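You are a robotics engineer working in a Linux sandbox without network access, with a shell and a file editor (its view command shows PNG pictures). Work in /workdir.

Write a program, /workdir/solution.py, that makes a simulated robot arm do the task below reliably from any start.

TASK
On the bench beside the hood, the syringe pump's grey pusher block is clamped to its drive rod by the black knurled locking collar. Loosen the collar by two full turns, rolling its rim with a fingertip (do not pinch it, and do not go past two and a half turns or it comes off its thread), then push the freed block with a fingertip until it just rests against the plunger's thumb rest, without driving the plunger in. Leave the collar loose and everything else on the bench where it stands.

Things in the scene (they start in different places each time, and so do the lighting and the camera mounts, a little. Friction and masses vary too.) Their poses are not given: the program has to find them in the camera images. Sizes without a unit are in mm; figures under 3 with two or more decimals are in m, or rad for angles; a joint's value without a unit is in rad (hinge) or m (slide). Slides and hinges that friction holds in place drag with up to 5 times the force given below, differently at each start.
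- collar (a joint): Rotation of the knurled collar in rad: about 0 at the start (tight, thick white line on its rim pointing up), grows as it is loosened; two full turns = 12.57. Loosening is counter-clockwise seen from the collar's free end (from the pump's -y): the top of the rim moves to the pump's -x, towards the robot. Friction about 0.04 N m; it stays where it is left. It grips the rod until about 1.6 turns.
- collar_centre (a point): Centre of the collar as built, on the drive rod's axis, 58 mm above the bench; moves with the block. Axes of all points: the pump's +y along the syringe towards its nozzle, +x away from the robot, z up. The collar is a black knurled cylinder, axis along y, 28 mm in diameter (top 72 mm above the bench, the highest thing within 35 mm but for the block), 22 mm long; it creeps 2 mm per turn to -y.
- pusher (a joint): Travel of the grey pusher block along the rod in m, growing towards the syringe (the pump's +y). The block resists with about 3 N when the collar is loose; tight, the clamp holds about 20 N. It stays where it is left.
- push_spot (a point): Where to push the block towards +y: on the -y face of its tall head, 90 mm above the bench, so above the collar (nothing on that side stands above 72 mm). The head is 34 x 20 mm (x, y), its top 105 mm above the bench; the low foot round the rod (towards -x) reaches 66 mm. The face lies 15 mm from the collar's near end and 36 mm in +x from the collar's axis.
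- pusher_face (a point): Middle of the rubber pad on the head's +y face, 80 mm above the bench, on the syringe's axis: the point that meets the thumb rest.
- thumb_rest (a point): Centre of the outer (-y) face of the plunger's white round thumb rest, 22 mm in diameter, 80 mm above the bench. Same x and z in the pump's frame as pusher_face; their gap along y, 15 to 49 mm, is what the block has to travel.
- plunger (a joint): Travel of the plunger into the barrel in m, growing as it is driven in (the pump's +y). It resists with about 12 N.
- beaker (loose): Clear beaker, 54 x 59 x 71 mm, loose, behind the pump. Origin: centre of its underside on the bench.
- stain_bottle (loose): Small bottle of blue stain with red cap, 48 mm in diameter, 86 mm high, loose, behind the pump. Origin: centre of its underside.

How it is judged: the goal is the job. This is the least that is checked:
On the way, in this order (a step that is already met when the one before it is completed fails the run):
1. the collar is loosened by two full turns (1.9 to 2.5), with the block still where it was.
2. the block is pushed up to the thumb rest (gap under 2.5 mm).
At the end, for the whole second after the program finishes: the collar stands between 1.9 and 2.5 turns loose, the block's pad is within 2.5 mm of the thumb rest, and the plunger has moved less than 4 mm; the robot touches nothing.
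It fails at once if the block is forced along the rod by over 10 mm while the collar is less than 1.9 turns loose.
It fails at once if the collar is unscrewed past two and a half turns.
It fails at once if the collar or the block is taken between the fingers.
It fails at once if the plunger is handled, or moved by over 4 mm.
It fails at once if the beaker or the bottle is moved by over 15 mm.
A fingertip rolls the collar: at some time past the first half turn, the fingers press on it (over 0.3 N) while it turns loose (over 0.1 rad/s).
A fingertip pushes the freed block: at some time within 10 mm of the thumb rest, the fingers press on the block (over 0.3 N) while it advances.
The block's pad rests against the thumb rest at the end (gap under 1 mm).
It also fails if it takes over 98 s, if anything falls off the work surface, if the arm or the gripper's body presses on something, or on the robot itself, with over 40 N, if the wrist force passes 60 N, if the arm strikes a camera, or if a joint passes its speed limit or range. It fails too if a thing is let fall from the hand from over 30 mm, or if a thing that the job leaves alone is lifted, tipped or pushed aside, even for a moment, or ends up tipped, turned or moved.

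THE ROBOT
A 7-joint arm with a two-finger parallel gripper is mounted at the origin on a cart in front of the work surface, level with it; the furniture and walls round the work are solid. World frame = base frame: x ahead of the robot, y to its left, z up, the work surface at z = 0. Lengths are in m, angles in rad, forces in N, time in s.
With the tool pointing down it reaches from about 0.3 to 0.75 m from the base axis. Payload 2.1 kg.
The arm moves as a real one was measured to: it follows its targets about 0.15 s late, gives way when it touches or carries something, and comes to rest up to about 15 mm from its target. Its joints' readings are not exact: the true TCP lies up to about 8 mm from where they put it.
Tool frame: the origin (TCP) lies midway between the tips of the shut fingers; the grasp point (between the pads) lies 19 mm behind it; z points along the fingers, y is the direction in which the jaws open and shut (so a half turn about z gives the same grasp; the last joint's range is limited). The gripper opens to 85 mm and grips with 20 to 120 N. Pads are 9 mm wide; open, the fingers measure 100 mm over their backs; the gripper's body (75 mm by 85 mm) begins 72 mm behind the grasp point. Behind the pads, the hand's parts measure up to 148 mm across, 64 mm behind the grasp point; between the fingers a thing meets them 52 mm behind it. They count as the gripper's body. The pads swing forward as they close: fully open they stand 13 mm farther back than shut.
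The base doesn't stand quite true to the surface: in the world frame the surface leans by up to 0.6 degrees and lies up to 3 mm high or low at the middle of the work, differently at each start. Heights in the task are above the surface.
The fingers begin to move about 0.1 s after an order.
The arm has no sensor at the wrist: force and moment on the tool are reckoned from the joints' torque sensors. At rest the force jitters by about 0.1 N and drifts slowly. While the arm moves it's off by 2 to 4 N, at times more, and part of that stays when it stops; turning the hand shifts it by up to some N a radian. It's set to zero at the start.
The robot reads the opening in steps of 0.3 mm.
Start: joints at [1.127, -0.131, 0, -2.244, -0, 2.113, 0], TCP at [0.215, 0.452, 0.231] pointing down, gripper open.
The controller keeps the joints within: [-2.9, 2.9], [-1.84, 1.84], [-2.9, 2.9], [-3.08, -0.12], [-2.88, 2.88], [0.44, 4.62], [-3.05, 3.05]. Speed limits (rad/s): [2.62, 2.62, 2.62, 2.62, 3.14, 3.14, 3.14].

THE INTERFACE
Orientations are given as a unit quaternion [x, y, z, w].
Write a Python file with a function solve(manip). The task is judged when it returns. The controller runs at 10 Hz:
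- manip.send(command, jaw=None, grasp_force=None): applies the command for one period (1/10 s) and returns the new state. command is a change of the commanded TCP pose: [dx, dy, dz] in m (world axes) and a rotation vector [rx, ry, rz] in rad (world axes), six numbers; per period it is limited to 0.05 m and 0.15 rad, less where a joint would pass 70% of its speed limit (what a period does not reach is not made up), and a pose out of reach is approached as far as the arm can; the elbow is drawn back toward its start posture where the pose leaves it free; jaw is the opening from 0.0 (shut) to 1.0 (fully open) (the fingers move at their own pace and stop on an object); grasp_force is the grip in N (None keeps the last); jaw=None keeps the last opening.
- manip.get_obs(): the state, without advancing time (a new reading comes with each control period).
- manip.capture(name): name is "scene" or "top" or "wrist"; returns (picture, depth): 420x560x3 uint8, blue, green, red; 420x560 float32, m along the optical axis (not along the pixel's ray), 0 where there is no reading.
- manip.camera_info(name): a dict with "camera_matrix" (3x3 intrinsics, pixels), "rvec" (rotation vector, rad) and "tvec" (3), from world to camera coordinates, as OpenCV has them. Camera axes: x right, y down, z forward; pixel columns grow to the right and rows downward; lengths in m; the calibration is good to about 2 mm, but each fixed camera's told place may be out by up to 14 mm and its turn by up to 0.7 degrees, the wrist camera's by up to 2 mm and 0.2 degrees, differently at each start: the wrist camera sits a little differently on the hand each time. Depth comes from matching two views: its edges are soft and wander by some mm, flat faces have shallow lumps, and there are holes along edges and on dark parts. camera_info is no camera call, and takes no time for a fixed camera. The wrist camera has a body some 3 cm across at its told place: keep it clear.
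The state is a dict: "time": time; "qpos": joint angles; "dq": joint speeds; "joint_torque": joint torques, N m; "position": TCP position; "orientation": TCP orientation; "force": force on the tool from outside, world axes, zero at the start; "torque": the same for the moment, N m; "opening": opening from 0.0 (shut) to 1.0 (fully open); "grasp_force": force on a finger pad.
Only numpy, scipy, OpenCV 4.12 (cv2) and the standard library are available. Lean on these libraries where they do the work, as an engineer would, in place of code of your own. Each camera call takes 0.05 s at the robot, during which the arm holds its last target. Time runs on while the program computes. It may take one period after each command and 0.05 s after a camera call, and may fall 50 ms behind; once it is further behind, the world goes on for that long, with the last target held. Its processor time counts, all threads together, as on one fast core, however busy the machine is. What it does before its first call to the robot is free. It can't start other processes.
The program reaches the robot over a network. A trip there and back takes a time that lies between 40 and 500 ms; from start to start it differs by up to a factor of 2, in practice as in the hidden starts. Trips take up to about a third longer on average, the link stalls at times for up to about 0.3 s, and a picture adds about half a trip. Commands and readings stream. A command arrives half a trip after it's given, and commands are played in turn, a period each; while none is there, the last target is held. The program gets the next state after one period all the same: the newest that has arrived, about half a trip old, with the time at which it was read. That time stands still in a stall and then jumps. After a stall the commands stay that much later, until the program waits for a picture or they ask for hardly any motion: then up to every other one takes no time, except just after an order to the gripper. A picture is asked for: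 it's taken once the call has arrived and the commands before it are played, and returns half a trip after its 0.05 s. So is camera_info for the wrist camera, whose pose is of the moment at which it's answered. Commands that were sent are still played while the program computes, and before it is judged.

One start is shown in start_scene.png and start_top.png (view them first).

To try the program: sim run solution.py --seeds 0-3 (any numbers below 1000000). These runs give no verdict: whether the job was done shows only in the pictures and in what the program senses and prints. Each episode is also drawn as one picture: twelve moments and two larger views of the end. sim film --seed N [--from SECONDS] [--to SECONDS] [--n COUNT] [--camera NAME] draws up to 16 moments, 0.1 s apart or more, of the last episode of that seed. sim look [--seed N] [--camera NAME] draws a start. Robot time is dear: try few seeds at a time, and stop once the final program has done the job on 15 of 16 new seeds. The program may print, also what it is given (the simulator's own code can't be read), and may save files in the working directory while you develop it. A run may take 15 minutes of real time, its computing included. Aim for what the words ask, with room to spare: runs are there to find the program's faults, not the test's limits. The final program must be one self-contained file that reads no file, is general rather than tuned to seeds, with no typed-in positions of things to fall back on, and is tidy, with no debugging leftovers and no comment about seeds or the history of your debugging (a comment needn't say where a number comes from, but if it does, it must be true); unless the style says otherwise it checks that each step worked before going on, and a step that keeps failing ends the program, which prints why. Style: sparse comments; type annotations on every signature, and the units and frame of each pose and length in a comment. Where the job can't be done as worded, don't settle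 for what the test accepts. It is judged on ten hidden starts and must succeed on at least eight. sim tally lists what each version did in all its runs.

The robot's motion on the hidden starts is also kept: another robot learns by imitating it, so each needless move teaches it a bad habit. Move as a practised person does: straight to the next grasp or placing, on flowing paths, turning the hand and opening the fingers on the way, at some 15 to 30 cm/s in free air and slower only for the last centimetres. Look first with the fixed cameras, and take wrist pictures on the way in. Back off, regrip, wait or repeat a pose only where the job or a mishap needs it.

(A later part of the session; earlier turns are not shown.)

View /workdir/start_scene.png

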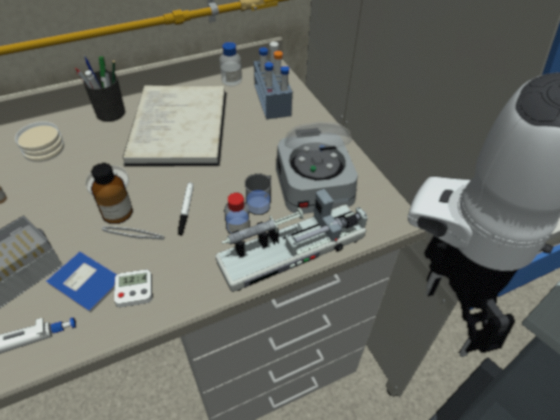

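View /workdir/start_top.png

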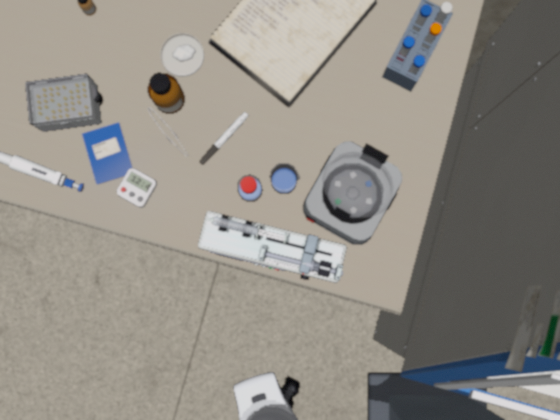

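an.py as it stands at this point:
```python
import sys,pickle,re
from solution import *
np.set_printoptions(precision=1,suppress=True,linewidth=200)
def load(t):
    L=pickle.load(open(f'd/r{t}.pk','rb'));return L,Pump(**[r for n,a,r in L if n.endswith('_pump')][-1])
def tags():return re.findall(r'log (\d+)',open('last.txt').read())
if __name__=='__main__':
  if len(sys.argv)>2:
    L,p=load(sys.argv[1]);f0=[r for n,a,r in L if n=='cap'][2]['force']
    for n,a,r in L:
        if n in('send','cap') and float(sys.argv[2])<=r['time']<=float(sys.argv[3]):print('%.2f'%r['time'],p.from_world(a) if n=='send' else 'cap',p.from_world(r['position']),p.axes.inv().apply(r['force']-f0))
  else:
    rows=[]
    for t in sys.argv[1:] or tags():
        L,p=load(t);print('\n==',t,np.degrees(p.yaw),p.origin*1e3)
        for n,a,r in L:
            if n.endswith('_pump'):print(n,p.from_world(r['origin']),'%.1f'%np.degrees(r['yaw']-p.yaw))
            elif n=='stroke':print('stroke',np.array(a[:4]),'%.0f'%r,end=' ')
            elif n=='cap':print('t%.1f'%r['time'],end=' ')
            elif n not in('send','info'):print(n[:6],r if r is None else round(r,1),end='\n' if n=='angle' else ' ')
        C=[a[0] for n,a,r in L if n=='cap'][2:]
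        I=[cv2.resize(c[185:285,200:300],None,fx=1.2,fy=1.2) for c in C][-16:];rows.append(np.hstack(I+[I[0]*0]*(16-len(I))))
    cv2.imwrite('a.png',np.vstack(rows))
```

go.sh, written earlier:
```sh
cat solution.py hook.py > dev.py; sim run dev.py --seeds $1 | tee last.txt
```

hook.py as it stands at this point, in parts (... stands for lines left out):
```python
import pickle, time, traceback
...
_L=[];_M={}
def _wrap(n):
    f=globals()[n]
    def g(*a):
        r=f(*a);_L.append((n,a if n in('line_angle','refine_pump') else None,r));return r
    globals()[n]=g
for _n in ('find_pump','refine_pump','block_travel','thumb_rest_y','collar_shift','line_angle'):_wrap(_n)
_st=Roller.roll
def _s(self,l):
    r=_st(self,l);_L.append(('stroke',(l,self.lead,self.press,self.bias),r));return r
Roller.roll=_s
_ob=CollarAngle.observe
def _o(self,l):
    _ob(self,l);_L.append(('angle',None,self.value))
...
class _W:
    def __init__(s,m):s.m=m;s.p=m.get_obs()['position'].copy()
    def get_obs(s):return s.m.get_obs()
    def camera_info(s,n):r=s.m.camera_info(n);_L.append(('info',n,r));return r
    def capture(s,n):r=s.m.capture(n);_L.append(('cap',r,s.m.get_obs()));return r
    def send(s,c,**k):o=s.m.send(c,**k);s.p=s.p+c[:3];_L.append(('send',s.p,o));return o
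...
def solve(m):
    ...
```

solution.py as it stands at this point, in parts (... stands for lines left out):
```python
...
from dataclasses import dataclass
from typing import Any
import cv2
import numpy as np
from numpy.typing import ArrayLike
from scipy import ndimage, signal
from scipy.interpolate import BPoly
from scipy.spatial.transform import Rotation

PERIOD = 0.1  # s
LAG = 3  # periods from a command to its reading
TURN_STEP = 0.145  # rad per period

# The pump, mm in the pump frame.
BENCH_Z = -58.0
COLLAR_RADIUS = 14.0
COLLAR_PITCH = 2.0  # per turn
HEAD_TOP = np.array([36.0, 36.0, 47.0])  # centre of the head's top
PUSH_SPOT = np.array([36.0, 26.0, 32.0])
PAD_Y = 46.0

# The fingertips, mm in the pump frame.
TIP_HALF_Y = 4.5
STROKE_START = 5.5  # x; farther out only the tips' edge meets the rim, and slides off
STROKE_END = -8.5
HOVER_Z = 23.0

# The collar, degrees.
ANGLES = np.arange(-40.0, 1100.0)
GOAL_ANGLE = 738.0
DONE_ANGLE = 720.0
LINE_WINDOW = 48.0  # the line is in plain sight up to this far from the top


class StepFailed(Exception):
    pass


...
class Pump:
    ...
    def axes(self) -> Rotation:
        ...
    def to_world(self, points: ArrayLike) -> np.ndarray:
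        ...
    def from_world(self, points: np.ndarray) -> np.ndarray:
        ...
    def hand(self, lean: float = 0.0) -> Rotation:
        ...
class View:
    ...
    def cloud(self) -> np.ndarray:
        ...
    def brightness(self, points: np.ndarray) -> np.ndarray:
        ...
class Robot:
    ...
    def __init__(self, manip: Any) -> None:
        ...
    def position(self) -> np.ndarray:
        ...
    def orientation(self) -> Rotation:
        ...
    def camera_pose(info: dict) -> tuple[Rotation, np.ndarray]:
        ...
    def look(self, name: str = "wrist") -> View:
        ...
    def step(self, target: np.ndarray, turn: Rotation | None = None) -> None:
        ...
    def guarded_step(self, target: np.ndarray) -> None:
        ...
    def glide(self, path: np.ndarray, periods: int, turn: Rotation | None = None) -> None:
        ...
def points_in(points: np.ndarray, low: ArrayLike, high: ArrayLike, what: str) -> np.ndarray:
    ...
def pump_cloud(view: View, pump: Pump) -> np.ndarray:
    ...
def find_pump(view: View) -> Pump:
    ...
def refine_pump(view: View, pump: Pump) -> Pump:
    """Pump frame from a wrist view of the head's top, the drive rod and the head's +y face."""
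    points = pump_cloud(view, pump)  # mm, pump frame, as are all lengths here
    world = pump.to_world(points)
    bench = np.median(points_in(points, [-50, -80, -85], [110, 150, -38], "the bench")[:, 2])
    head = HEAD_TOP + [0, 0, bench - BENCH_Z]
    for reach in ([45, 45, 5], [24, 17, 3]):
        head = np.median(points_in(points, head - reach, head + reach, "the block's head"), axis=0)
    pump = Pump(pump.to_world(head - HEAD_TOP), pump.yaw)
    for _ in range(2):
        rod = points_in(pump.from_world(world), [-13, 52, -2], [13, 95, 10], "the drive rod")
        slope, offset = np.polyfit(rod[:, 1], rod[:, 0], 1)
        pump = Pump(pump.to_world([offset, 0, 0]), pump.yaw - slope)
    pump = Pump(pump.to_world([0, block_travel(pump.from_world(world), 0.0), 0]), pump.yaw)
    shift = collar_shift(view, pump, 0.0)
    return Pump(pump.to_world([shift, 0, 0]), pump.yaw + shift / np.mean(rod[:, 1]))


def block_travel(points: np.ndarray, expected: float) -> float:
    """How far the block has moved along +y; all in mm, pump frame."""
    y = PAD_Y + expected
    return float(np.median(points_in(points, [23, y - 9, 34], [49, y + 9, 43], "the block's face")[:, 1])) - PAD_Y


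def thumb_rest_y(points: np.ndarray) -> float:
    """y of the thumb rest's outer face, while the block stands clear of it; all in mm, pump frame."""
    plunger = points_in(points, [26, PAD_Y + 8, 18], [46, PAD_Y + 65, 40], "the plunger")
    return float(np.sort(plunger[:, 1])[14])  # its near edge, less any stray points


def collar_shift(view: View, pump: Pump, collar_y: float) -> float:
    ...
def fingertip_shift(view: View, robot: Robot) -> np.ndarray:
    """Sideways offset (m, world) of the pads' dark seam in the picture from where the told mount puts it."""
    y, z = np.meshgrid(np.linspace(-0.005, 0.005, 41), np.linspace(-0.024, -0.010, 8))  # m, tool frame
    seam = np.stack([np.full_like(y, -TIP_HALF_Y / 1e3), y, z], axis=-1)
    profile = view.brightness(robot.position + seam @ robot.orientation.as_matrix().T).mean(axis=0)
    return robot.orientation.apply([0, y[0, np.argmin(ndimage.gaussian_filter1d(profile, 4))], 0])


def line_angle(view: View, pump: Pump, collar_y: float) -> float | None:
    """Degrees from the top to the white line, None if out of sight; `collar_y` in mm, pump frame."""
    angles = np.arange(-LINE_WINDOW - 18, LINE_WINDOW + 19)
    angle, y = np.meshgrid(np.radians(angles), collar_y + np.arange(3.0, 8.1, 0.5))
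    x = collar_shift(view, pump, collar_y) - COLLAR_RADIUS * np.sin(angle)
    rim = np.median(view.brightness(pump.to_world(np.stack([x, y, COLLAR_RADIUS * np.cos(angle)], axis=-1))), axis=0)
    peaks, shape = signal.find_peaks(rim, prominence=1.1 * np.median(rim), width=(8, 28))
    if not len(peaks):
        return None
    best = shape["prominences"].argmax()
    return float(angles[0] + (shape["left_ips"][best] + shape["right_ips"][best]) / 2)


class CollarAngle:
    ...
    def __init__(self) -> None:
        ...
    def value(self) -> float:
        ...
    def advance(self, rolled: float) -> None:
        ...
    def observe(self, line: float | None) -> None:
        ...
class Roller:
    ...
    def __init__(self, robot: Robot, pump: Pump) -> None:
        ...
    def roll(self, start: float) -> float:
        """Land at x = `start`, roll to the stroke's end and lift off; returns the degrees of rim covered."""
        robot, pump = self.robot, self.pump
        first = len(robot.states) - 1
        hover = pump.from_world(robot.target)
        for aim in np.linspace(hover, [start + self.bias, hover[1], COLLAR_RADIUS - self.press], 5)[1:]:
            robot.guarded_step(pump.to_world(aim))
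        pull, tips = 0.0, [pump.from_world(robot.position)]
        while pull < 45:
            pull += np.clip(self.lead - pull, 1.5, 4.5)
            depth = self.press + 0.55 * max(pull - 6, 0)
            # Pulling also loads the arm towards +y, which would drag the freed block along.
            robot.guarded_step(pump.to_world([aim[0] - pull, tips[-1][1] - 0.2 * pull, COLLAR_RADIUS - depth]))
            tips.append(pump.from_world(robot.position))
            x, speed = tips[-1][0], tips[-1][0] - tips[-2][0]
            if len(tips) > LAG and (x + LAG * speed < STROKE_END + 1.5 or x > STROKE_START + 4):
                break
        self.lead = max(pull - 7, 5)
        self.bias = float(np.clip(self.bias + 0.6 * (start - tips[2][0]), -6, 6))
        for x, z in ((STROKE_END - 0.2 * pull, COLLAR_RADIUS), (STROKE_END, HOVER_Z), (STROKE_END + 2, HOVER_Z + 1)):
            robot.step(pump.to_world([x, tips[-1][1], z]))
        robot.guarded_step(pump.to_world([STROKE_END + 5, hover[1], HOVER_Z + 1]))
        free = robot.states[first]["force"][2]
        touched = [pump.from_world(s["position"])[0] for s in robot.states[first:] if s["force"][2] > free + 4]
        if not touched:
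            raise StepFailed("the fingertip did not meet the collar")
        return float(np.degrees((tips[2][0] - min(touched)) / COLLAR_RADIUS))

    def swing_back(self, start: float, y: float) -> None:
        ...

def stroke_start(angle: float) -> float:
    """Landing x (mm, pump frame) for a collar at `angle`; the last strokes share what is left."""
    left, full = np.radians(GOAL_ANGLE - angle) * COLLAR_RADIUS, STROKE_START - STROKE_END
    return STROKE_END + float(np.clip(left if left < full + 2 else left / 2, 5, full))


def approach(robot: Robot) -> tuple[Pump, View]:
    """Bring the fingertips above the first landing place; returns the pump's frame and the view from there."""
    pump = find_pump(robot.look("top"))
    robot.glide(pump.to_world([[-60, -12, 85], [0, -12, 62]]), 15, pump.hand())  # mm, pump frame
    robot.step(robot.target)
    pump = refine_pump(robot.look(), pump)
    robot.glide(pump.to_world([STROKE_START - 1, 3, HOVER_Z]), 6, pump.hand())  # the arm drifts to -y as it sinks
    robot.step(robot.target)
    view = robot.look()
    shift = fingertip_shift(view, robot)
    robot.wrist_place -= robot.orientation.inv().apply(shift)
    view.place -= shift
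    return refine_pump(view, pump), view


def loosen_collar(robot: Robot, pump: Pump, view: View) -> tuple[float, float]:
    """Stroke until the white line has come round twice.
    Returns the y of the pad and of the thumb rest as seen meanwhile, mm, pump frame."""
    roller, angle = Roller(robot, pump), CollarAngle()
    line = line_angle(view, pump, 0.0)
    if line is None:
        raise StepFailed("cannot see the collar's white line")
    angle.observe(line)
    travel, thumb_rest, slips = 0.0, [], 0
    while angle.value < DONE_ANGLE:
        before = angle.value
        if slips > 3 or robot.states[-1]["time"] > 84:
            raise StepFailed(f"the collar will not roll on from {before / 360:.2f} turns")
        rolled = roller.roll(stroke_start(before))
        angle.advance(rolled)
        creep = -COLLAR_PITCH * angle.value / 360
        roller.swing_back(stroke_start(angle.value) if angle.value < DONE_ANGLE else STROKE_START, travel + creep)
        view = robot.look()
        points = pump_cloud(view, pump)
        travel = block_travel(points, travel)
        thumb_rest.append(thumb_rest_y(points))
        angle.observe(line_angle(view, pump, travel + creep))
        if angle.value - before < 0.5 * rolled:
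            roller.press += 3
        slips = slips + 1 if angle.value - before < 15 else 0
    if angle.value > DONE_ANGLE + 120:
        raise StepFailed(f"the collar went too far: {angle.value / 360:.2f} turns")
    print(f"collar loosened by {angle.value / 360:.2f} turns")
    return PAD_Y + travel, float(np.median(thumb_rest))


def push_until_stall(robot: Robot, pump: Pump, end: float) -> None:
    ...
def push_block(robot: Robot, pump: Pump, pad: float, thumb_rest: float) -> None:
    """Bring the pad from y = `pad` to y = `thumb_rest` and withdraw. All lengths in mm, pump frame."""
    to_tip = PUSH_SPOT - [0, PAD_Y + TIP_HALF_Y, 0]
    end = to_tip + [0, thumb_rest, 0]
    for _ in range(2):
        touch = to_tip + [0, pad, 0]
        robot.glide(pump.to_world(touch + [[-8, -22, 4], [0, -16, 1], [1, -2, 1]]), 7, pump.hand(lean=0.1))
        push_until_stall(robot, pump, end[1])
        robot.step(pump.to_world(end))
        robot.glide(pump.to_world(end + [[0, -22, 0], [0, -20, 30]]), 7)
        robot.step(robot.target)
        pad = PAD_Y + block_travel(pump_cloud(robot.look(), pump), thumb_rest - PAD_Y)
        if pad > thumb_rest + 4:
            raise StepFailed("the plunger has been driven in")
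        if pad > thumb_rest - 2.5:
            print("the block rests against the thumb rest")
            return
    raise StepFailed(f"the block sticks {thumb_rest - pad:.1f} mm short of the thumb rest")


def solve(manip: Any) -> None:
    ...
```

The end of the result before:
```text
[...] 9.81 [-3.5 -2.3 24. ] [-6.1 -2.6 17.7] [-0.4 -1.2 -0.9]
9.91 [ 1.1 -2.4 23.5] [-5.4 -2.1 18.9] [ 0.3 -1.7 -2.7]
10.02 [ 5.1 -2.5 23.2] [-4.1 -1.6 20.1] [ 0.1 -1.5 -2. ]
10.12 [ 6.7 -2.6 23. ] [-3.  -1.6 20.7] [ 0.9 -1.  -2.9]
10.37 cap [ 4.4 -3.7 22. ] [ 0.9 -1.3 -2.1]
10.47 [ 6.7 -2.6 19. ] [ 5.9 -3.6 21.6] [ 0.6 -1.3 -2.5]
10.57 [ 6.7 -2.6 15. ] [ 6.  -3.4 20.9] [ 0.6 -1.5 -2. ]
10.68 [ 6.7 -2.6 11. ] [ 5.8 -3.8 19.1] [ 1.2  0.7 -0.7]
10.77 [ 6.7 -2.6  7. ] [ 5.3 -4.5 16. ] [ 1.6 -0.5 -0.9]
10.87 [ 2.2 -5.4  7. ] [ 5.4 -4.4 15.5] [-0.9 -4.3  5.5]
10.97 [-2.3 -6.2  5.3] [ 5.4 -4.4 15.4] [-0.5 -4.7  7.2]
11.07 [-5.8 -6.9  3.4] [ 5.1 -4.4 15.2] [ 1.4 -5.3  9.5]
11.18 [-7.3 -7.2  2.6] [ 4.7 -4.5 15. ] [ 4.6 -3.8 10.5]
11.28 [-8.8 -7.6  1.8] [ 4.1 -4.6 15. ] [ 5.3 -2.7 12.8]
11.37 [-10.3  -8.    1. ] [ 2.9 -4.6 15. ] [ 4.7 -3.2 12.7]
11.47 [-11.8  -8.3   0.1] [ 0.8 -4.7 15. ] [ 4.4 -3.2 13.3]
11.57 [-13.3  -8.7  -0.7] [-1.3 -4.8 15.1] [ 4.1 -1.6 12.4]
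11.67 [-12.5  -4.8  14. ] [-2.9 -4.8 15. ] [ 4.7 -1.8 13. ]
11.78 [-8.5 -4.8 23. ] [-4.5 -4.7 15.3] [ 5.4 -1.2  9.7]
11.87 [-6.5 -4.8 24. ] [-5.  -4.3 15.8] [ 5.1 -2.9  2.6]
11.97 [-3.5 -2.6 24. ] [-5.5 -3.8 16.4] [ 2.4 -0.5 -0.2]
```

```bash
cd /workdir; python3 an.py 73169 41.5 47; echo; python3 an.py 17393 41.5 47
```

View /workdir/pics/film_14_3.png

```text
41.57 [ 6.6 -5.4 23. ] [-3.2 -2.7 20.4] [-0.3 -0.1  1.8]
41.79 cap [ 4.4 -5.6 22. ] [ 1.4 -2.7  3.2]
41.89 [10.5 -4.8 25.3] [ 5.9 -5.6 21.5] [ 0.8 -2.6  1.6]
41.99 [17.3 -3.2 28.8] [ 6.2 -5.3 21. ] [ 0.7 -1.4  1.4]
42.08 [25.4 -0.3 31.9] [ 7.6 -4.6 22. ] [ 0.6 -1.6  1.2]
42.19 [32.6  5.3 33.3] [13.6 -3.9 25.8] [-0.6 -1.7  2.2]
42.29 [35.7 10.8 33.2] [22.6 -4.1 30.2] [ 0.5 -1.6  1.7]
42.39 [36.7 15.4 33. ] [30.1 -3.2 33.1] [ 0.7 -1.1  1.5]
42.49 [37.  17.9 33. ] [34.1 -0.6 33.5] [ 0.5 -1.2  0.1]
42.59 [37.  21.9 33. ] [34.7  3.2 32.4] [ 0.3 -1.6  0.8]
42.69 [37.  25.9 33. ] [34.4  7.  31.4] [ 0.5 -1.9 -0.3]
42.79 [37.  29.9 33. ] [34.2 10.5 31.3] [ 1.1 -4.8 -0.7]
42.89 [37.  33.9 33. ] [34.3 14.8 32. ] [-0.6 -3.1 -0.2]
42.99 [37.  37.9 33. ] [34.6 19.3 32.3] [ 0.5 -2.5  1.4]
43.09 [37.  41.9 33. ] [34.8 20.3 32.4] [-2.4 -8.3  2.1]
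43.19 [37.  45.9 33. ] [34.6 20.5 32.4] [ -1.6 -10.6   3.7]
43.29 [37.  49.9 33. ] [34.6 20.7 32.4] [ -2.3 -12.9   4.1]
43.39 [37.  53.9 33. ] [34.5 21.3 32.4] [ -1.  -14.4   4.3]
43.49 [37.  57.9 33. ] [34.5 24.1 32.5] [  1.1 -14.    4.1]
43.59 [37.  61.6 33. ] [34.5 28.3 32.5] [  0.1 -13.7   3.7]
43.69 [37.  64.2 33. ] [34.6 32.7 32.5] [  0.7 -15.6   3.2]
43.79 [37.  65.5 33. ] [34.6 36.8 32.5] [  1.4 -14.    4.2]
43.89 [37.  66.7 33. ] [34.7 40.1 32.5] [  0.7 -15.2   6.1]
43.98 [37.  67.9 33. ] [34.7 42.3 32.5] [ -0.8 -14.8   6.6]
44.09 [37.  69.1 33. ] [34.7 43.8 32.5] [ -0.7 -15.    6.2]
44.19 [37.  70.3 33. ] [34.7 44.8 32.5] [ -0.6 -15.8   6.9]
44.29 [37.  71.5 33. ] [34.6 44.8 32.5] [ -0.3 -16.    5.4]
44.39 [37.  72.7 33. ] [34.6 44.8 32.5] [ -0.7 -16.5   5.9]
44.49 [37.  73.9 33. ] [34.6 44.9 32.5] [ -0.6 -17.    5.9]
44.59 [37.  75.1 33. ] [34.6 44.9 32.6] [ -0.1 -17.9   5.2]
44.69 [36.  44.1 32. ] [34.6 44.9 32.6] [ -0.1 -18.5   4.8]
44.79 [36.  41.4 32.1] [34.6 44.7 32.5] [ -0.7 -17.    5.2]
44.89 [36.  36.7 33.1] [35.8 43.1 31.7] [ 1.5 -3.2  1.9]
44.99 [36.  31.  36.2] [38.5 41.2 28.9] [ 1.6 -2.3  1.3]
45.09 [36.  26.  43.7] [39.7 37.7 27.2] [ 0.4 -2.  -0.1]
45.19 [36.  24.2 51.8] [40.3 33.4 29. ] [ 0.4 -1.4  0.3]
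45.29 [36.  23.9 58.4] [41.3 29.5 35.4] [ 1.7 -0.8  1.3]
45.38 [36.  24.1 62. ] [42.5 27.5 44.2] [ 3.2 -1.6  0.6]
45.49 [36.  24.1 62. ] [43.2 27.3 54.3] [ 0.5 -1.8  0.1]
45.67 cap [43.3 27.5 61.1] [ 0.3 -2.9  1. ]

41.60 cap [ 5.2 -7.1 22.2] [1.1 0.6 0.3]
41.70 [11.1 -6.4 25.3] [ 6.7 -7.1 21.6] [-0.6 -1.   1.1]
41.79 [17.7 -4.9 28.8] [ 7.  -6.8 21.1] [-0.6 -1.1  0.7]
41.90 [25.6 -1.9 31.9] [ 9.  -6.  22.4] [-1.4 -1.4  2.1]
42.00 [32.6  3.6 33.3] [14.9 -5.5 26.1] [-0.8 -1.5  0.3]
42.09 [35.7  9.2 33.2] [23.  -5.5 30.2] [ 1.3 -1.8 -1.3]
42.20 [36.7 13.7 33. ] [30.7 -4.2 33.4] [ 0.  -2.4  0.3]
42.30 [37.  16.2 33. ] [34.  -1.2 33.7] [ 2.  -0.4 -0.1]
42.40 [37.  20.2 33. ] [34.2  2.7 32.5] [ 0.7  1.8 -0.1]
42.49 [37.  24.2 33. ] [34.2  5.9 31.5] [-0.3 -0.4 -0.7]
42.59 [37.  28.2 33. ] [34.2  9.2 31.5] [ 0.9  0.2 -0.1]
42.70 [37.  32.2 33. ] [34.2 13.9 32.2] [-0.5 -1.   0.8]
42.80 [37.  36.2 33. ] [34.4 17.8 32.4] [ -1.  -10.3   6.2]
42.89 [37.  40.2 33. ] [34.4 17.7 32.4] [-1.5 -9.9  3.7]
43.00 [37.  44.2 33. ] [34.4 17.9 32.5] [ -1.8 -11.5   2.8]
43.10 [37.  48.2 33. ] [34.3 18.  32.5] [ -1.3 -13.3   2.8]
43.20 [37.  52.2 33. ] [34.3 19.5 32.5] [ -1.3 -13.2   4.6]
43.29 [37.  56.2 33. ] [34.3 22.8 32.6] [ -1.3 -13.6   6.1]
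43.40 [37.  60.2 33. ] [34.4 27.6 32.6] [ -0.8 -15.2   4.3]
43.50 [37.  64.2 33. ] [34.4 31.9 32.6] [ -0.4 -13.6   4.8]
43.60 [37.  68.2 33. ] [34.5 36.  32.7] [ -1.3 -13.9   4.3]
43.70 [37.  71.6 33. ] [34.5 40.  32.7] [ -1.4 -14.5   3.6]
43.80 [37.  73.9 33. ] [34.5 44.1 32.7] [ -2.4 -13.9   4.1]
43.89 [37.  75.1 33. ] [34.5 47.6 32.8] [ -1.1 -12.9   4.5]
44.00 [37.  76.3 33. ] [34.6 51.  32.8] [ -1.5 -13.    5.1]
44.09 [37.  77.5 33. ] [34.6 52.9 32.8] [ -1.9 -13.    4.9]
44.19 [37.  78.7 33. ] [34.6 54.1 32.8] [ -1.6 -13.7   5.4]
44.30 [37.  79.9 33. ] [34.5 54.1 32.8] [ -1.2 -14.1   5.4]
44.40 [37.  81.1 33. ] [34.5 54.2 32.9] [ -1.6 -14.7   5.3]
44.50 [37.  82.3 33. ] [34.5 54.2 32.9] [ -1.7 -15.8   5.4]
44.59 [37.  83.5 33. ] [34.5 54.2 32.9] [ -1.9 -15.8   5.3]
44.70 [36.  54.9 32. ] [34.5 54.2 32.9] [ -2.  -16.7   5.1]
44.79 [36.  52.2 32.1] [34.5 54.1 32.9] [ -1.6 -14.8   5.6]
44.90 [36.  47.5 33.1] [35.4 52.4 32. ] [-1.3 -1.4  0.4]
45.00 [36.  41.8 36.2] [37.3 51.2 29.2] [-1.5 -0.9  0.6]
45.10 [36.  36.8 43.7] [38.4 48.3 27.3] [-0.4 -1.7 -0.8]
45.20 [36.  35.  51.8] [39.3 44.2 29.1] [ 1.7 -1.2 -0.8]
45.30 [36.  34.7 58.4] [40.9 40.6 35.7] [-0.1  0.3 -1.1]
45.40 [36.  34.9 62. ] [42.4 38.9 45.5] [ 0.4 -0.2  0.9]
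45.50 [36.  34.9 62. ] [43.  39.  54.7] [0.  0.  1.4]
45.67 cap [42.6 38.6 61.1] [-0.3 -0.8 -0.4]
```

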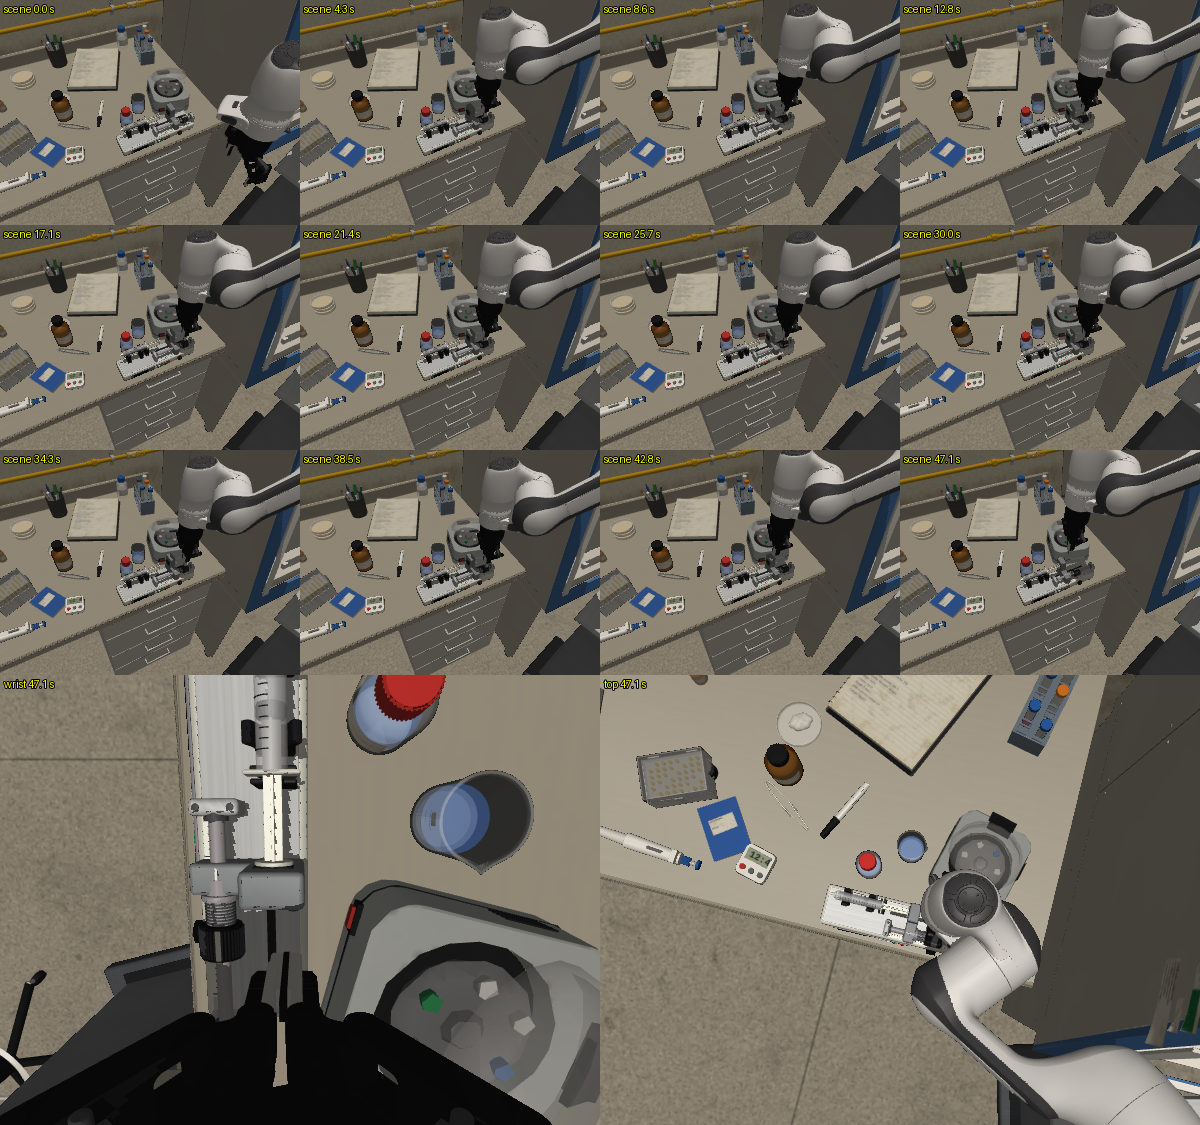

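```bash
cd /workdir; python3 - <<'E'
s=open('solution.py').read()
def r(a,b):
    global s
    assert s.count(a)==1,a
    s=s.replace(a,b)
r("STROKE_START = 5.5","STROKE_START = 6.5");r("STROKE_END = -8.5","STROKE_END = -9.5")
r("LAG = 3  # periods from a command to its reading","COAST = 2  # periods that a motion goes on after the reading that ends it")
r("len(tips) > LAG and (x + LAG * speed < STROKE_END + 1.5","len(tips) > 3 and (x + COAST * speed < STROKE_END + 1")
r("self.lead - pull, 1.5, 4.5","self.lead - pull, 1.6, 4.5")
r("max(pull - 7, 5)","max(pull - 8, 5)")
r("LINE_WINDOW = 48.0","LINE_WINDOW = 44.0");r("-LINE_WINDOW - 18, LINE_WINDOW + 19","-LINE_WINDOW - 22, LINE_WINDOW + 23")
r("[STROKE_START - 1, 3, HOVER_Z]), 6,","[STROKE_START - 1, 3, HOVER_Z + 1]), 7,")
r("        robot.step(pump.to_world(end))\n","        robot.glide(pump.to_world(end), 2)\n")
open('solution.py','w').write(s)
E
cat > sm.py <<'E'
from an import *
rows=[]
for t in tags():
    L,p=load(t);g=lambda k:[r for n,a,r in L if n==k]
    print('==',t,'yaw %.0f'%np.degrees(p.yaw),p.origin*1e3,'coarse',p.from_world(g('find_pump')[0]['origin']))
    print(' odo',np.round(g('stroke')).astype(int),'lead,press',np.array([a[1:3] for n,a,r in L if n=='stroke']).max(0))
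    print(' ang',' '.join('%d%s'%(a,'' if l is None else '*') for a,l in zip(g('angle'),g('line_angle'))))
    caps=[i for i,x in enumerate(L) if x[0]=='cap'];ns=len(g('stroke'))
    seg=[np.array([np.r_[p.from_world(r['position']),p.axes.inv().apply(r['force']-L[i][2]['force'])] for n,a,r in L[i:j] if n=='send']) for i,j in zip(caps[2:],caps[3:])]
    print(' xmin',np.array([s[:,0].min() for s in seg[:ns]]),'zmin %.1f/%.1f'%(min(s[:,2].min() for s in seg[:ns]),np.median([s[7,2] for s in seg[:ns]])),'xland max %.1f'%max(s[5,0] for s in seg[:ns]))
    th=np.array(g('thumb_rest_y'));bl=np.array(g('block_travel')[2:]);print(' gap',th-46-bl[:len(th)])
    if len(seg)>ns:print(' push: tipmax-end %.1f'%(seg[ns][:,1].max()-np.median(th)+24.5),'final pad-thumb',bl[len(th):]+46-np.median(th),'y',seg[ns][-17:-8,1],'Fy',seg[ns][[-17,-10],4])
    im,d=L[caps[0]][1];ci=[r for n,a,r in L if n=='info' and a=='top'][0];P=p.from_world(View(im,d,ci['camera_matrix'],*Robot.camera_pose(ci)).cloud())
    print(' lid x %.0f'%P[(P[:,2]>65)&(abs(P[:,1]-20)<80)&(P[:,0]>0),0].min())
    rows.append(cv2.resize(L[caps[-1]][1][0][70:270,160:310],None,fx=2.5,fy=2.5,interpolation=cv2.INTER_CUBIC))
rows+=[rows[0]*0]*(-len(rows)%4)
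cv2.imwrite('a.png',np.vstack([np.hstack(rows[i:i+4]) for i in range(0,len(rows),4)]))
E
sh go.sh 4-7; python3 sm.py
```

```text
seed 4: ran (39.45 s, 0.19 s of it while the program computed)
  peaks (forces smoothed over 0.04 s; joint_speed as a share of its limit): {'wrist_N': 20.78, 'joint_speed': 0.42}
  printed:
    collar loosened by 2.21 turns
    the block rests against the thumb rest
    log 60702
seed 5: ran (36.71 s, 0.09 s of it while the program computed)
  peaks (forces smoothed over 0.04 s; joint_speed as a share of its limit): {'wrist_N': 16.95, 'joint_speed': 0.41}
  printed:
    collar loosened by 2.08 turns
    the block rests against the thumb rest
    log 23301
seed 6: ran (35.03 s, 0.16 s of it while the program computed)
  peaks (forces smoothed over 0.04 s; joint_speed as a share of its limit): {'wrist_N': 15.72, 'joint_speed': 0.41}
  printed:
    collar loosened by 2.18 turns
    the block rests against the thumb rest
    log 42422
seed 7: ran (35.28 s, 0.09 s of it while the program computed)
  peaks (forces smoothed over 0.04 s; joint_speed as a share of its limit): {'wrist_N': 15.42, 'joint_speed': 0.42}
  printed:
    collar loosened by 2.01 turns
    the block rests against the thumb rest
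    log 02842
seed 4 drawn, picture: /workdir/pics/film_18_4.png
seed 5 drawn, picture: /workdir/pics/film_18_5.png
seed 6 drawn, picture: /workdir/pics/film_18_6.png
seed 7 drawn, picture: /workdir/pics/film_18_7.png
4 run
== 60702 yaw -17 [472.9 394.8 164.2] coarse [-19.4   0.5 -12.6]
 odo [62 66 59 58 58 69 59 58 58 58 68 72 75] lead,press [17.6  7. ]
 ang -2* 60 126 185 243 301 366* 424 482 539 597 664 719* 794
 xmin [-11.7  -9.8  -8.   -7.8  -7.6 -10.2  -7.9  -7.5  -7.5  -7.6 -10.2 -21.6 -13.8] zmin 6.6/15.1 xland max 6.7
 gap [39.3 39.6 39.5 39.5 39.6 39.4 39.8 39.7 39.5 39.3 39.5 39.5 39.6]
 push: tipmax-end -0.9 final pad-thumb [-0.1] y [57.3 57.3 57.2 57.2 57.2 57.2 57.2 57.2 57.2] Fy [-13.8 -18.3]
 lid x 84
== 23301 yaw -16 [473.7 415.1 160.6] coarse [-13.9  -1.9  -9.8]
 odo [79 69 70 58 68 59 58 58 68 59 65 51] lead,press [17.6  7. ]
 ang 7* 86 155 224 282 342* 401* 459 516 584 642 695* 748*
 xmin [-13.3 -11.5 -10.7  -7.8 -10.   -7.7  -7.5  -7.6 -10.1  -7.8 -14.3 -14. ] zmin 12.9/14.0 xland max 6.7
 gap [35.1 35.2 35.3 35.3 35.3 35.2 35.3 35.3 35.3 35.5 35.2 35.3]
 push: tipmax-end -1.9 final pad-thumb [0.5] y [52.4 52.3 52.3 52.3 52.3 52.3 52.3 52.3 52.3] Fy [ -8.2 -10.2]
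 lid x 100
== 42422 yaw -15 [473.7 383.4 166.2] coarse [-6.1 -7.6 -8.7]
 odo [83 54 55 48 73 91 58 77 55 78 79] lead,press [19.6  7. ]
 ang 6* 88 142 197 245 325* 416 475 552 607 706* 785
 xmin [-17.6  -8.6  -7.6  -7.1 -11.6 -16.5  -7.9 -14.3  -7.8 -14.8 -18.6] zmin 8.4/12.5 xland max 6.8
 gap [33.9 33.9 34.  34.  34.  34.1 33.7 33.9 33.9 33.5 33.8]
 push: tipmax-end -0.2 final pad-thumb [0.1] y [52.1 52.1 52.1 52.2 52.2 52.2 52.2 52.2 51.9] Fy [-12.5 -14. ]
 lid x 94
== 02842 yaw -16 [468.7 413.5 164. ] coarse [-5.6 -1.  -2.9]
 odo [81 70 94 59 59 60 60 55 50 76 62] lead,press [19.2  7. ]
 ang 3* 84 154 247 307* 367* 427 488 542 591 665* 725*
 xmin [-14.3 -11.7 -16.7  -8.8  -7.9  -8.   -8.2  -8.3  -6.9 -12.2  -8.6] zmin 9.9/12.5 xland max 6.9
 gap [33.2 33.5 33.5 33.2 33.3 33.3 33.2 33.2 33.  33.5 33.1]
 push: tipmax-end -0.4 final pad-thumb [-0.2] y [52.  52.  52.  52.  52.  52.1 52.1 52.1 51.9] Fy [-6.4 -9.1]
 lid x 114
```

```bash
cd /workdir; python3 an.py 60702 29.3 34; echo;python3 an.py 42422 4 6.3; cat > cl.py <<'E'
from an import *
from scipy.spatial import cKDTree
I=[]
for t in tags():
    L,p=load(t);v=View(**[a for n,a,r in L if n=='line_angle'][0][0]);C=[(a,r) for n,a,r in L if n=='cap'];o=C[2][1];R0=Rotation.from_quat(o['orientation']);S=[]
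    for (im,d),o2 in C[1:4]+C[-1:]:
        R2=Rotation.from_quat(o2['orientation']);D=R2*R0.inv()
        W=View(im[...,1],d,v.matrix,D*v.turn,o2['position']+D.apply(v.place-o['position'])).cloud();T=R2.inv().apply(W-o2['position'])
        S.append(p.from_world(W[(abs(T[:,1])>.075)]))
    ci=[r for n,a,r in L if n=='info' and a=='top'][0];S.append(Pump(**[r for n,a,r in L if n=='find_pump'][0]).from_world(View(*C[0][0],ci['camera_matrix'],*Robot.camera_pose(ci)).cloud()))
    hand=T[(abs(T[:,1])<.07)&(T[:,2]<-.01)&(abs(T[:,0])<.025)][::15];hand=np.vstack([hand,hand*[-1,1,1]])
    top=S[-1];S=np.vstack(S);S=S[(S[:,0]>65)&(S[:,0]<250)&(abs(S[:,1]-20)<110)&(S[:,2]>0)];k=cKDTree(S);best=(1e9,)
    for n,a,r in L[-50:]:
        if n=='send':
            H=p.from_world(r['position']+Rotation.from_quat(r['orientation']).apply(hand));m=k.query(H)[0].min()
            if m<best[0]:best=(m,H)
    print(t,'clear %.0f'%best[0]);g=np.zeros((500,640,3),np.uint8)
    for Q,c in((S,(255,255,255)),(top[abs(top[:,1]-20)<110],(0,255,0)),(best[1],(0,0,255))):
        g[np.clip(400-2*Q[:,2],0,499).astype(int),np.clip(100+2*Q[:,0],0,639).astype(int)]=c
    I.append(g)
cv2.imwrite('b.png',np.hstack(I[:3]))
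E
python3 cl.py
```

View /workdir/b.png

```text
29.30 [-0.1 -6.5 19. ] [-1.  -6.6 21. ] [-0.9  2.  -1.9]
29.40 [-0.1 -6.5 15. ] [-0.9 -6.5 20.9] [-1.   2.3 -1.8]
29.50 [-0.1 -6.5 11. ] [-1.  -6.6 20. ] [-1.9  1.1 -1.9]
29.59 [-0.1 -6.5  7. ] [-1.3 -7.2 17.4] [-2.1  0.3 -1.2]
29.70 [-4.6 -8.1  7. ] [-1.4 -7.4 16. ] [-2.4 -1.   1.6]
29.80 [-9.1 -9.2  5.3] [-1.4 -7.5 15.7] [-2.6 -1.6  6.3]
29.90 [-13.6 -10.2   2.9] [-1.5 -7.5 15.7] [-2.3 -2.1  6.6]
30.00 [-17.7 -11.    0.6] [-1.8 -7.5 15.5] [ 0.3 -2.4  9.2]
30.10 [-19.3 -11.3  -0.3] [-2.3 -7.6 15.4] [ 2.4 -0.9 11.2]
30.19 [-20.9 -11.7  -1.1] [-4.2 -7.6 15.2] [ 3.1 -0.3 13. ]
30.29 [-22.5 -12.1  -2. ] [-7.8 -7.8 15.1] [ 3.3  1.2 12.6]
30.39 [-14.   -7.8  14. ] [-12.3  -7.9  14.1] [ 0.2  2.5 10.6]
30.50 [-9.5 -7.8 23. ] [-19.1  -8.2  10.5] [-1.7  4.5  4. ]
30.59 [-7.5 -7.8 24. ] [-21.6 -10.5   6.6] [-2.7  3.  -1.1]
30.70 [-4.5 -6.5 24. ] [-19.7 -10.    9.4] [-5.8  0.8 -3.7]
30.80 [ 0.9 -6.4 23.5] [-14.2  -7.2  15.6] [-1.6  1.1 -0.3]
30.89 [ 5.5 -6.3 23.2] [-7.  -5.7 20.9] [-0.5 -0.4 -1.8]
30.99 [ 7.5 -6.3 23. ] [-2.3 -6.3 23. ] [-2.3 -0.8 -1.3]
31.23 cap [ 5.2 -7.3 21.7] [ 0.2  0.4 -1.1]
31.32 [ 4.7 -6.3 19. ] [ 6.6 -6.6 20.9] [-0.5  0.1 -1.3]
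31.43 [ 2.  -6.3 15. ] [ 6.9 -6.2 20.5] [-0.3  0.  -0.9]
31.52 [-0.8 -6.3 11. ] [ 6.8 -6.3 20. ] [-1.  -0.7 -0.4]
31.62 [-3.5 -6.3  7. ] [ 6.  -6.4 17.8] [-0.4 -0.4 -0. ]
31.72 [-8.  -7.3  7. ] [ 4.6 -6.2 15.4] [ 2.4 -2.9  9.2]
31.82 [-12.5  -8.    5.3] [ 4.5 -6.3 15.5] [ 3.1 -1.9  7. ]
31.92 [-17.   -9.    2.9] [ 4.  -6.1 15.3] [ 4.3 -3.9 10.1]
32.02 [-18.6  -9.2   2. ] [ 2.3 -6.2 15.3] [ 3.9 -3.2 12. ]
32.12 [-20.2  -9.6   1.1] [-1.7 -6.4 15.4] [ 2.2 -4.2 11.5]
32.23 [-12.8  -6.4  14. ] [-7.3 -6.5 15.3] [ 2.1 -1.4 12.1]
32.32 [-9.5 -6.4 23. ] [-11.4  -6.7  14.6] [-0.7  1.8 10.1]
32.42 [-7.5 -6.4 24. ] [-13.8  -6.2  14.3] [-1.6 -0.6  3. ]
32.52 [-4.5 -6.3 24. ] [-13.   -6.1  15.4] [-2.2  1.6 -3.1]
32.61 [-1.5 -6.4 23.5] [-10.5  -5.1  17.6] [-0.9  1.3 -1.6]
32.71 [ 1.  -6.4 23.2] [-6.6 -4.7 20.2] [-1.4  1.4 -0. ]
32.83 [ 2.1 -6.4 23. ] [-3.2 -5.6 21.3] [-2.   1.2 -0.2]
33.05 cap [ 0.5 -7.2 21.5] [-1.  -0.2 -0.8]
33.15 [ 6.7 -5.7 25.3] [ 1.  -7.1 21.4] [-1.5  0.  -0.7]
33.24 [14.8 -4.2 28.8] [ 1.  -7.  21.2] [-1.6  0.1 -0.9]
33.34 [24.3 -1.1 31.9] [ 2.2 -6.6 21.9] [-1.9  0.9 -0.7]
33.44 [32.3  4.4 33.3] [ 7.8 -6.3 24.7] [-0.7  1.3 -1.2]
33.54 [35.6 10.  33.2] [17.8 -6.5 29. ] [-0.9  0.9 -0.2]
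33.65 [36.7 14.5 33. ] [28.  -5.6 32.8] [-0.7 -0.1 -1.7]
33.74 [37.  17.1 33. ] [33.1 -3.4 33.8] [ 0.1 -0.6  0.1]
33.84 [37.  21.1 33. ] [34.7  0.8 33. ] [ 0.1  0.7 -0. ]
33.84 [37.  25.1 33. ] [34.7  0.8 33. ] [ 0.1  0.7 -0. ]
33.84 [37.  25.1 33. ] [34.7  0.8 33. ] [ 0.1  0.7 -0. ]

4.04 [ 7.2  0.9 24.5] [  2.4 -11.3  26.9] [0.  0.4 0.1]
4.28 cap [ 6.  -6.6 21.7] [0. 0. 0.]
4.38 [ 7.   0.9 20.1] [ 6.5 -5.9 22.4] [ 0.1 -0.3 -0.2]
4.47 [ 6.8  0.9 15.7] [ 6.7 -5.7 22.7] [ 0.3 -0.9 -0.5]
4.58 [ 6.7  0.9 11.4] [ 6.5 -5.7 22.2] [ 0.3 -1.2  0.4]
4.67 [6.5 0.9 7. ] [ 5.8 -6.  19.5] [-0.2 -0.8  0.8]
4.77 [ 2.  -6.9  7. ] [ 5.5 -6.1 15.4] [-1.7 -1.9  0.8]
4.88 [-1.5 -7.7  5.9] [ 6.1 -5.8 12.9] [-3.5 -2.4  6.3]
4.97 [-3.1 -7.7  5. ] [ 5.8 -6.1 12.7] [-1.1 -0.3  8.1]
5.06 [-4.7 -8.3  4.1] [ 5.5 -6.  12.6] [0.7 0.2 9.2]
5.17 [-6.3 -8.6  3.3] [ 5.3 -6.  12.6] [ 2.4 -0.2  8.1]
5.28 [-7.9 -8.9  2.4] [ 5.  -6.  12.6] [ 2.9 -0.4  9.1]
5.38 [-9.5 -9.2  1.5] [ 4.1 -6.1 12.6] [ 1.8 -0.  10.8]
5.47 [-11.1  -9.6   0.6] [ 2.2 -6.1 12.6] [ 2.5 -0.1 12.1]
5.58 [-12.7  -9.9  -0.3] [-0.2 -6.1 12.7] [ 3.4 -1.7 12.7]
5.67 [-14.3 -10.3  -1.1] [-2.  -6.2 12.7] [ 4.5  0.3 13.2]
5.78 [-15.9 -10.7  -2. ] [-3.9 -6.2 12.6] [ 2.5  0.3 13.5]
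5.87 [-17.5 -11.   -2.9] [-5.4 -6.2 12.5] [ 3.7  0.1 13.3]
5.97 [-19.1 -11.4  -3.8] [-7.2 -6.3 12.4] [ 2.8  1.2 13.8]
6.07 [-14.6  -6.3  14. ] [-9.6 -6.4 12.1] [ 1.5  2.1 14. ]
6.17 [-9.5 -6.3 23. ] [-14.1  -6.6  10.5] [-0.   1.8 13.5]
6.28 [-7.5 -6.3 24. ] [-17.6  -5.8   9.5] [-0.6  1.9  0.5]
60702 clear 3
23301 clear 1
42422 clear 3
02842 clear 2
```

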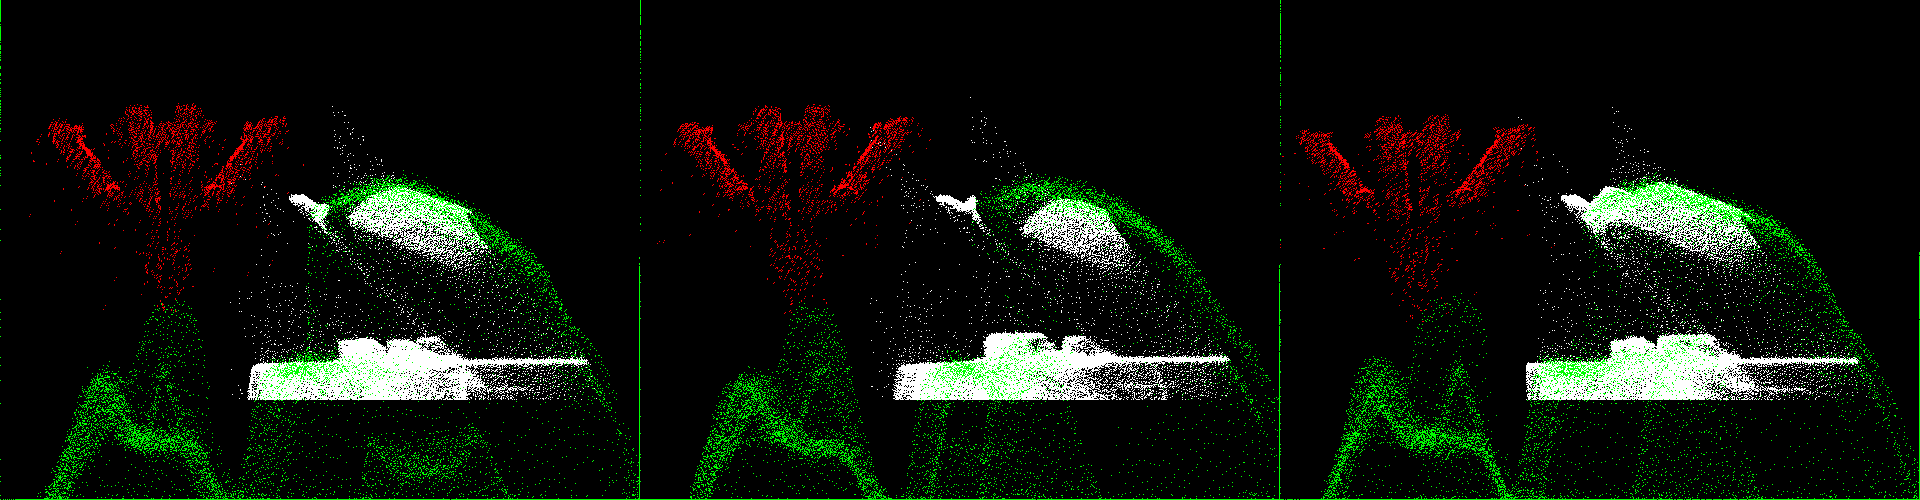

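```bash
cd /workdir; python3 - <<'E'
s=open('solution.py').read()
def r(a,b):
    global s
    assert s.count(a)==1,a
    s=s.replace(a,b)
i=s.index("    def roll(");j=s.index("def approach")
s=s[:i]+'''    def stroke(self, length: float, y: float) -> float:
        """Land, roll `length` of rim, and swing back to above the landing place at `y`; returns the degrees covered."""
        robot, pump = self.robot, self.pump
        first = len(robot.states) - 1
        hover = pump.from_world(robot.target)
        landing = [STROKE_START + self.bias, hover[1], COLLAR_RADIUS - self.press]
        for aim in np.linspace(hover, landing, 5)[1:]:
            robot.guarded_step(pump.to_world(aim))
        pull, tips = 0.0, [pump.from_world(robot.position)]
        while pull < 45:
            pull += np.clip(self.lead - pull, 1.7, 4.5)
            depth = self.press + 0.55 * max(pull - 6, 0)
            # Pulling also loads the arm towards +y, which would drag the freed block along.
            robot.guarded_step(pump.to_world([landing[0] - pull, tips[-1][1] - 0.2 * pull, COLLAR_RADIUS - depth]))
            tips.append(pump.from_world(robot.position))
            start, x = tips[:3][-1][0], tips[-1][0]
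            end = max(start - length, STROKE_END)
            if len(tips) > 3 and x + COAST * (x - tips[-2][0]) < end + 1:
                self.lead = x - (landing[0] - pull) + 1
                break
            if x > STROKE_START + 4:
                break
        self.bias = float(np.clip(self.bias + 0.6 * (STROKE_START - start), -6, 6))
        for z in (COLLAR_RADIUS + 1, HOVER_Z):
            robot.step(pump.to_world([end, tips[-1][1], z]))
        for share in (0.15, 0.45, 0.75, 0.93, 1.0):
            robot.step(pump.to_world([end + share * (STROKE_START + self.bias - end), y, HOVER_Z + 1 - share]))
        free = robot.states[first]["force"][2]
        touched = [pump.from_world(s["position"])[0] for s in robot.states[first:] if s["force"][2] > free + 4]
        return float(np.degrees((start - min(touched, default=start)) / COLLAR_RADIUS))


'''+s[j:]
r("STROKE_END = -9.5","STROKE_END = -8.5")
i=s.index("        rolled = roller.roll(");j=s.index("        view = robot.look()\n        points")
s=s[:i]+'''        left = np.radians(GOAL_ANGLE - before) * COLLAR_RADIUS  # mm of rim
        length = left / 2 if 1.1 < left / (STROKE_START - STROKE_END) < 2 else left  # the last two strokes share it
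        creep = -COLLAR_PITCH * before / 360
        rolled = roller.stroke(length, travel + creep)
        angle.advance(rolled)
'''+s[j:]
r("if angle.value - before < 0.5 * rolled:\n            roller.press += 3\n        slips = slips + 1 if angle.value - before < 15 else 0\n",
  "if angle.value - before < max(0.5 * rolled, 8):\n            roller.press += 3\n            slips += 1\n")
r("slips > 3","slips > 4")
r("to_tip = PUSH_SPOT - [0, PAD_Y + TIP_HALF_Y, 0]","to_tip = PUSH_SPOT - [2, PAD_Y + TIP_HALF_Y, 0]")
r("[1, -2, 1]","[0, -2, 1]");r("[[-8, -22, 4],","[[-12, -22, 6],")
r("[[0, -22, 0], [0, -20, 30]]","[[-10, -22, 0], [-12, -14, 30]]")
open('solution.py','w').write(s)
h=open('hook.py').read().replace("Roller.roll","Roller.stroke").replace("self,l):\n    r=_st(self,l)","self,l,y):\n    r=_st(self,l,y)")
open('hook.py','w').write(h)
E
sed -i "/lid x/d;s/-17:-8/-18:-9/;s/\[-17,-10\]/[-18,-10]/" sm.py
sh go.sh 6-11 | grep -v drawn; python3 sm.py
```

```text
seed 6: ran (42.13 s, 0.09 s of it while the program computed)
  peaks (forces smoothed over 0.04 s; joint_speed as a share of its limit): {'wrist_N': 15.72, 'joint_speed': 0.41}
  printed:
    collar loosened by 2.07 turns
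    the block rests against the thumb rest
    log 42422
seed 7: ran (39.93 s, 0.14 s of it while the program computed)
  peaks (forces smoothed over 0.04 s; joint_speed as a share of its limit): {'wrist_N': 15.67, 'joint_speed': 0.42}
  printed:
    collar loosened by 2.04 turns
    the block rests against the thumb rest
    log 02842
seed 8: ran (41.99 s, 0.14 s of it while the program computed)
  peaks (forces smoothed over 0.04 s; joint_speed as a share of its limit): {'wrist_N': 16.72, 'joint_speed': 0.4}
  printed:
    collar loosened by 2.02 turns
    the block rests against the thumb rest
    log 16954
seed 9: ran (33.71 s, 0.18 s of it while the program computed)
  peaks (forces smoothed over 0.04 s; joint_speed as a share of its limit): {'wrist_N': 17.41, 'joint_speed': 0.4}
  printed:
    collar loosened by 2.05 turns
    the block rests against the thumb rest
    log 93363
seed 10: ran (39.2 s, 0.09 s of it while the program computed)
  peaks (forces smoothed over 0.04 s; joint_speed as a share of its limit): {'wrist_N': 17.23, 'joint_speed': 0.42}
  printed:
    collar loosened by 2.06 turns
    the block rests against the thumb rest
    log 04439
seed 11: ran (40.75 s, 0.12 s of it while the program computed)
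  peaks (forces smoothed over 0.04 s; joint_speed as a share of its limit): {'wrist_N': 16.62, 'joint_speed': 0.42}
  printed:
    collar loosened by 2.02 turns
    the block rests against the thumb rest
    log 77054
6 run
== 42422 yaw -15 [473.7 383.4 166.2] coarse [-6.1 -7.6 -8.7]
 odo [59 51 54 59 60 56 59 56 57 55 58 51 44 42] lead,press [14.8  7. ]
 ang 6* 64 115 169 227 287 333* 395* 451 508 563 620 663* 704* 746*
 xmin [-8.8 -6.8 -7.9 -8.4 -8.5 -7.2 -8.2 -7.7 -7.4 -7.7 -7.6 -5.9 -4.4 -4.4] zmin 12.3/12.5 xland max 6.7
 gap [34.2 33.8 33.7 33.7 33.8 34.  33.8 34.1 34.  33.8 33.6 33.7 33.7 33.7]
 push: tipmax-end -0.5 final pad-thumb [0.3] y [50.8 52.2 52.2 52.2 52.2 52.3 52.3 52.3 52.2] Fy [ -8.5 -14.3]
== 02842 yaw -16 [468.7 413.5 164. ] coarse [-5.6 -1.  -2.9]
 odo [67 54 56 82 50 57 53 50 51 57 62 44 49] lead,press [16.3  7. ]
 ang 3* 69 123 178 260 314* 373* 426 477 527 583 644 684* 735*
 xmin [-10.7  -9.2  -7.6 -14.   -6.1  -8.   -6.2  -6.4  -6.4  -8.6  -8.6  -5.   -6.7] zmin 10.7/12.5 xland max 6.8
 gap [33.1 33.2 33.  33.4 33.1 33.3 33.2 33.2 33.2 33.3 32.9 33.1 33. ]
 push: tipmax-end -1.0 final pad-thumb [0.7] y [50.9 52.  52.  52.  52.  52.1 52.1 52.1 52.1] Fy [ -5.8 -12. ]
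== 16954 yaw -13 [473.4 416.5 162.4] coarse [-6.4 -7.9  3.4]
 odo [58 53 52 73 52 51 54 52 51 60 55 58 45 44] lead,press [15.6  7. ]
 ang 1* 59 112 164 236 288 332* 387* 438 489 549 604 661 687* 729*
 xmin [ -8.8  -7.2  -6.5 -11.6  -6.4  -5.9  -7.4  -5.4  -5.8  -8.2  -6.8  -7.6  -4.4  -4.9] zmin 12.9/13.5 xland max 7.2
 gap [42.6 42.7 42.7 43.  42.7 42.6 42.6 42.7 42.5 42.7 42.7 42.4 42.7 42.8]
 push: tipmax-end -0.2 final pad-thumb [0.9] y [60.3 61.4 61.4 61.4 61.5 61.5 61.5 61.5 61.4] Fy [-12.6 -14.4]
== 93363 yaw -14 [477.  376.4 162.6] coarse [ 7.3  7.9 -4. ]
 odo [77 76 58 70 76 88 85 79 47 36] lead,press [16.  7.]
 ang 4* 81 156 214 284 389* 477 561 640 703* 739*
 xmin [-12.6 -13.5  -8.4 -11.  -16.4 -15.2 -14.2 -19.3  -5.   -2.2] zmin 4.5/13.4 xland max 6.7
 gap [38.5 38.5 38.4 38.7 39.  38.6 39.  38.9 38.7 38.5]
 push: tipmax-end -1.0 final pad-thumb [0.2] y [56.  58.7 59.  58.9 59.  59.  59.  59.  58.9] Fy [-12.2 -16.1]
== 04439 yaw -17 [472.  370.5 163. ] coarse [ -7.6   6.1 -12.4]
 odo [77 63 57 53 50 84 58 59 51 50 52 37 43] lead,press [15.9  7. ]
 ang 8* 85 148 205 257 315* 404* 462 521 572 621 665* 700* 743*
 xmin [-17.4  -9.1  -7.6  -7.1  -6.6 -13.9  -8.4  -7.8  -5.9  -5.7  -6.1  -2.5  -4.6] zmin 10.5/14.5 xland max 6.8
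 gap [36.6 36.2 36.2 36.3 36.1 36.2 36.3 36.2 36.4 36.  36.  36.  36. ]
 push: tipmax-end 0.1 final pad-thumb [0.5] y [55.  56.5 56.7 56.7 56.7 56.7 56.8 56.7 56.7] Fy [-11.8 -15.5]
== 77054 yaw -18 [463.9 387.  159.4] coarse [-21.8  -6.6  -4.4]
 odo [59 55 50 52 59 55 59 59 52 51 52 52 45 53] lead,press [16.  7.]
 ang 6* 65 120 169 221 280 324* 382* 441 493 544 595 646 676* 729*
 xmin [-7.6 -7.2 -6.7 -7.2 -8.5 -6.9 -7.6 -7.7 -6.2 -6.3 -6.2 -6.2 -4.6 -6.7] zmin 13.2/13.3 xland max 7.0
 gap [26.4 26.2 26.6 26.6 26.9 26.4 26.4 26.6 26.4 26.4 26.6 26.7 26.6 27. ]
 push: tipmax-end 1.0 final pad-thumb [0.9] y [45.2 46.6 46.6 46.7 46.7 46.7 46.8 46.8 46.7] Fy [-4.1 -9.5]
```

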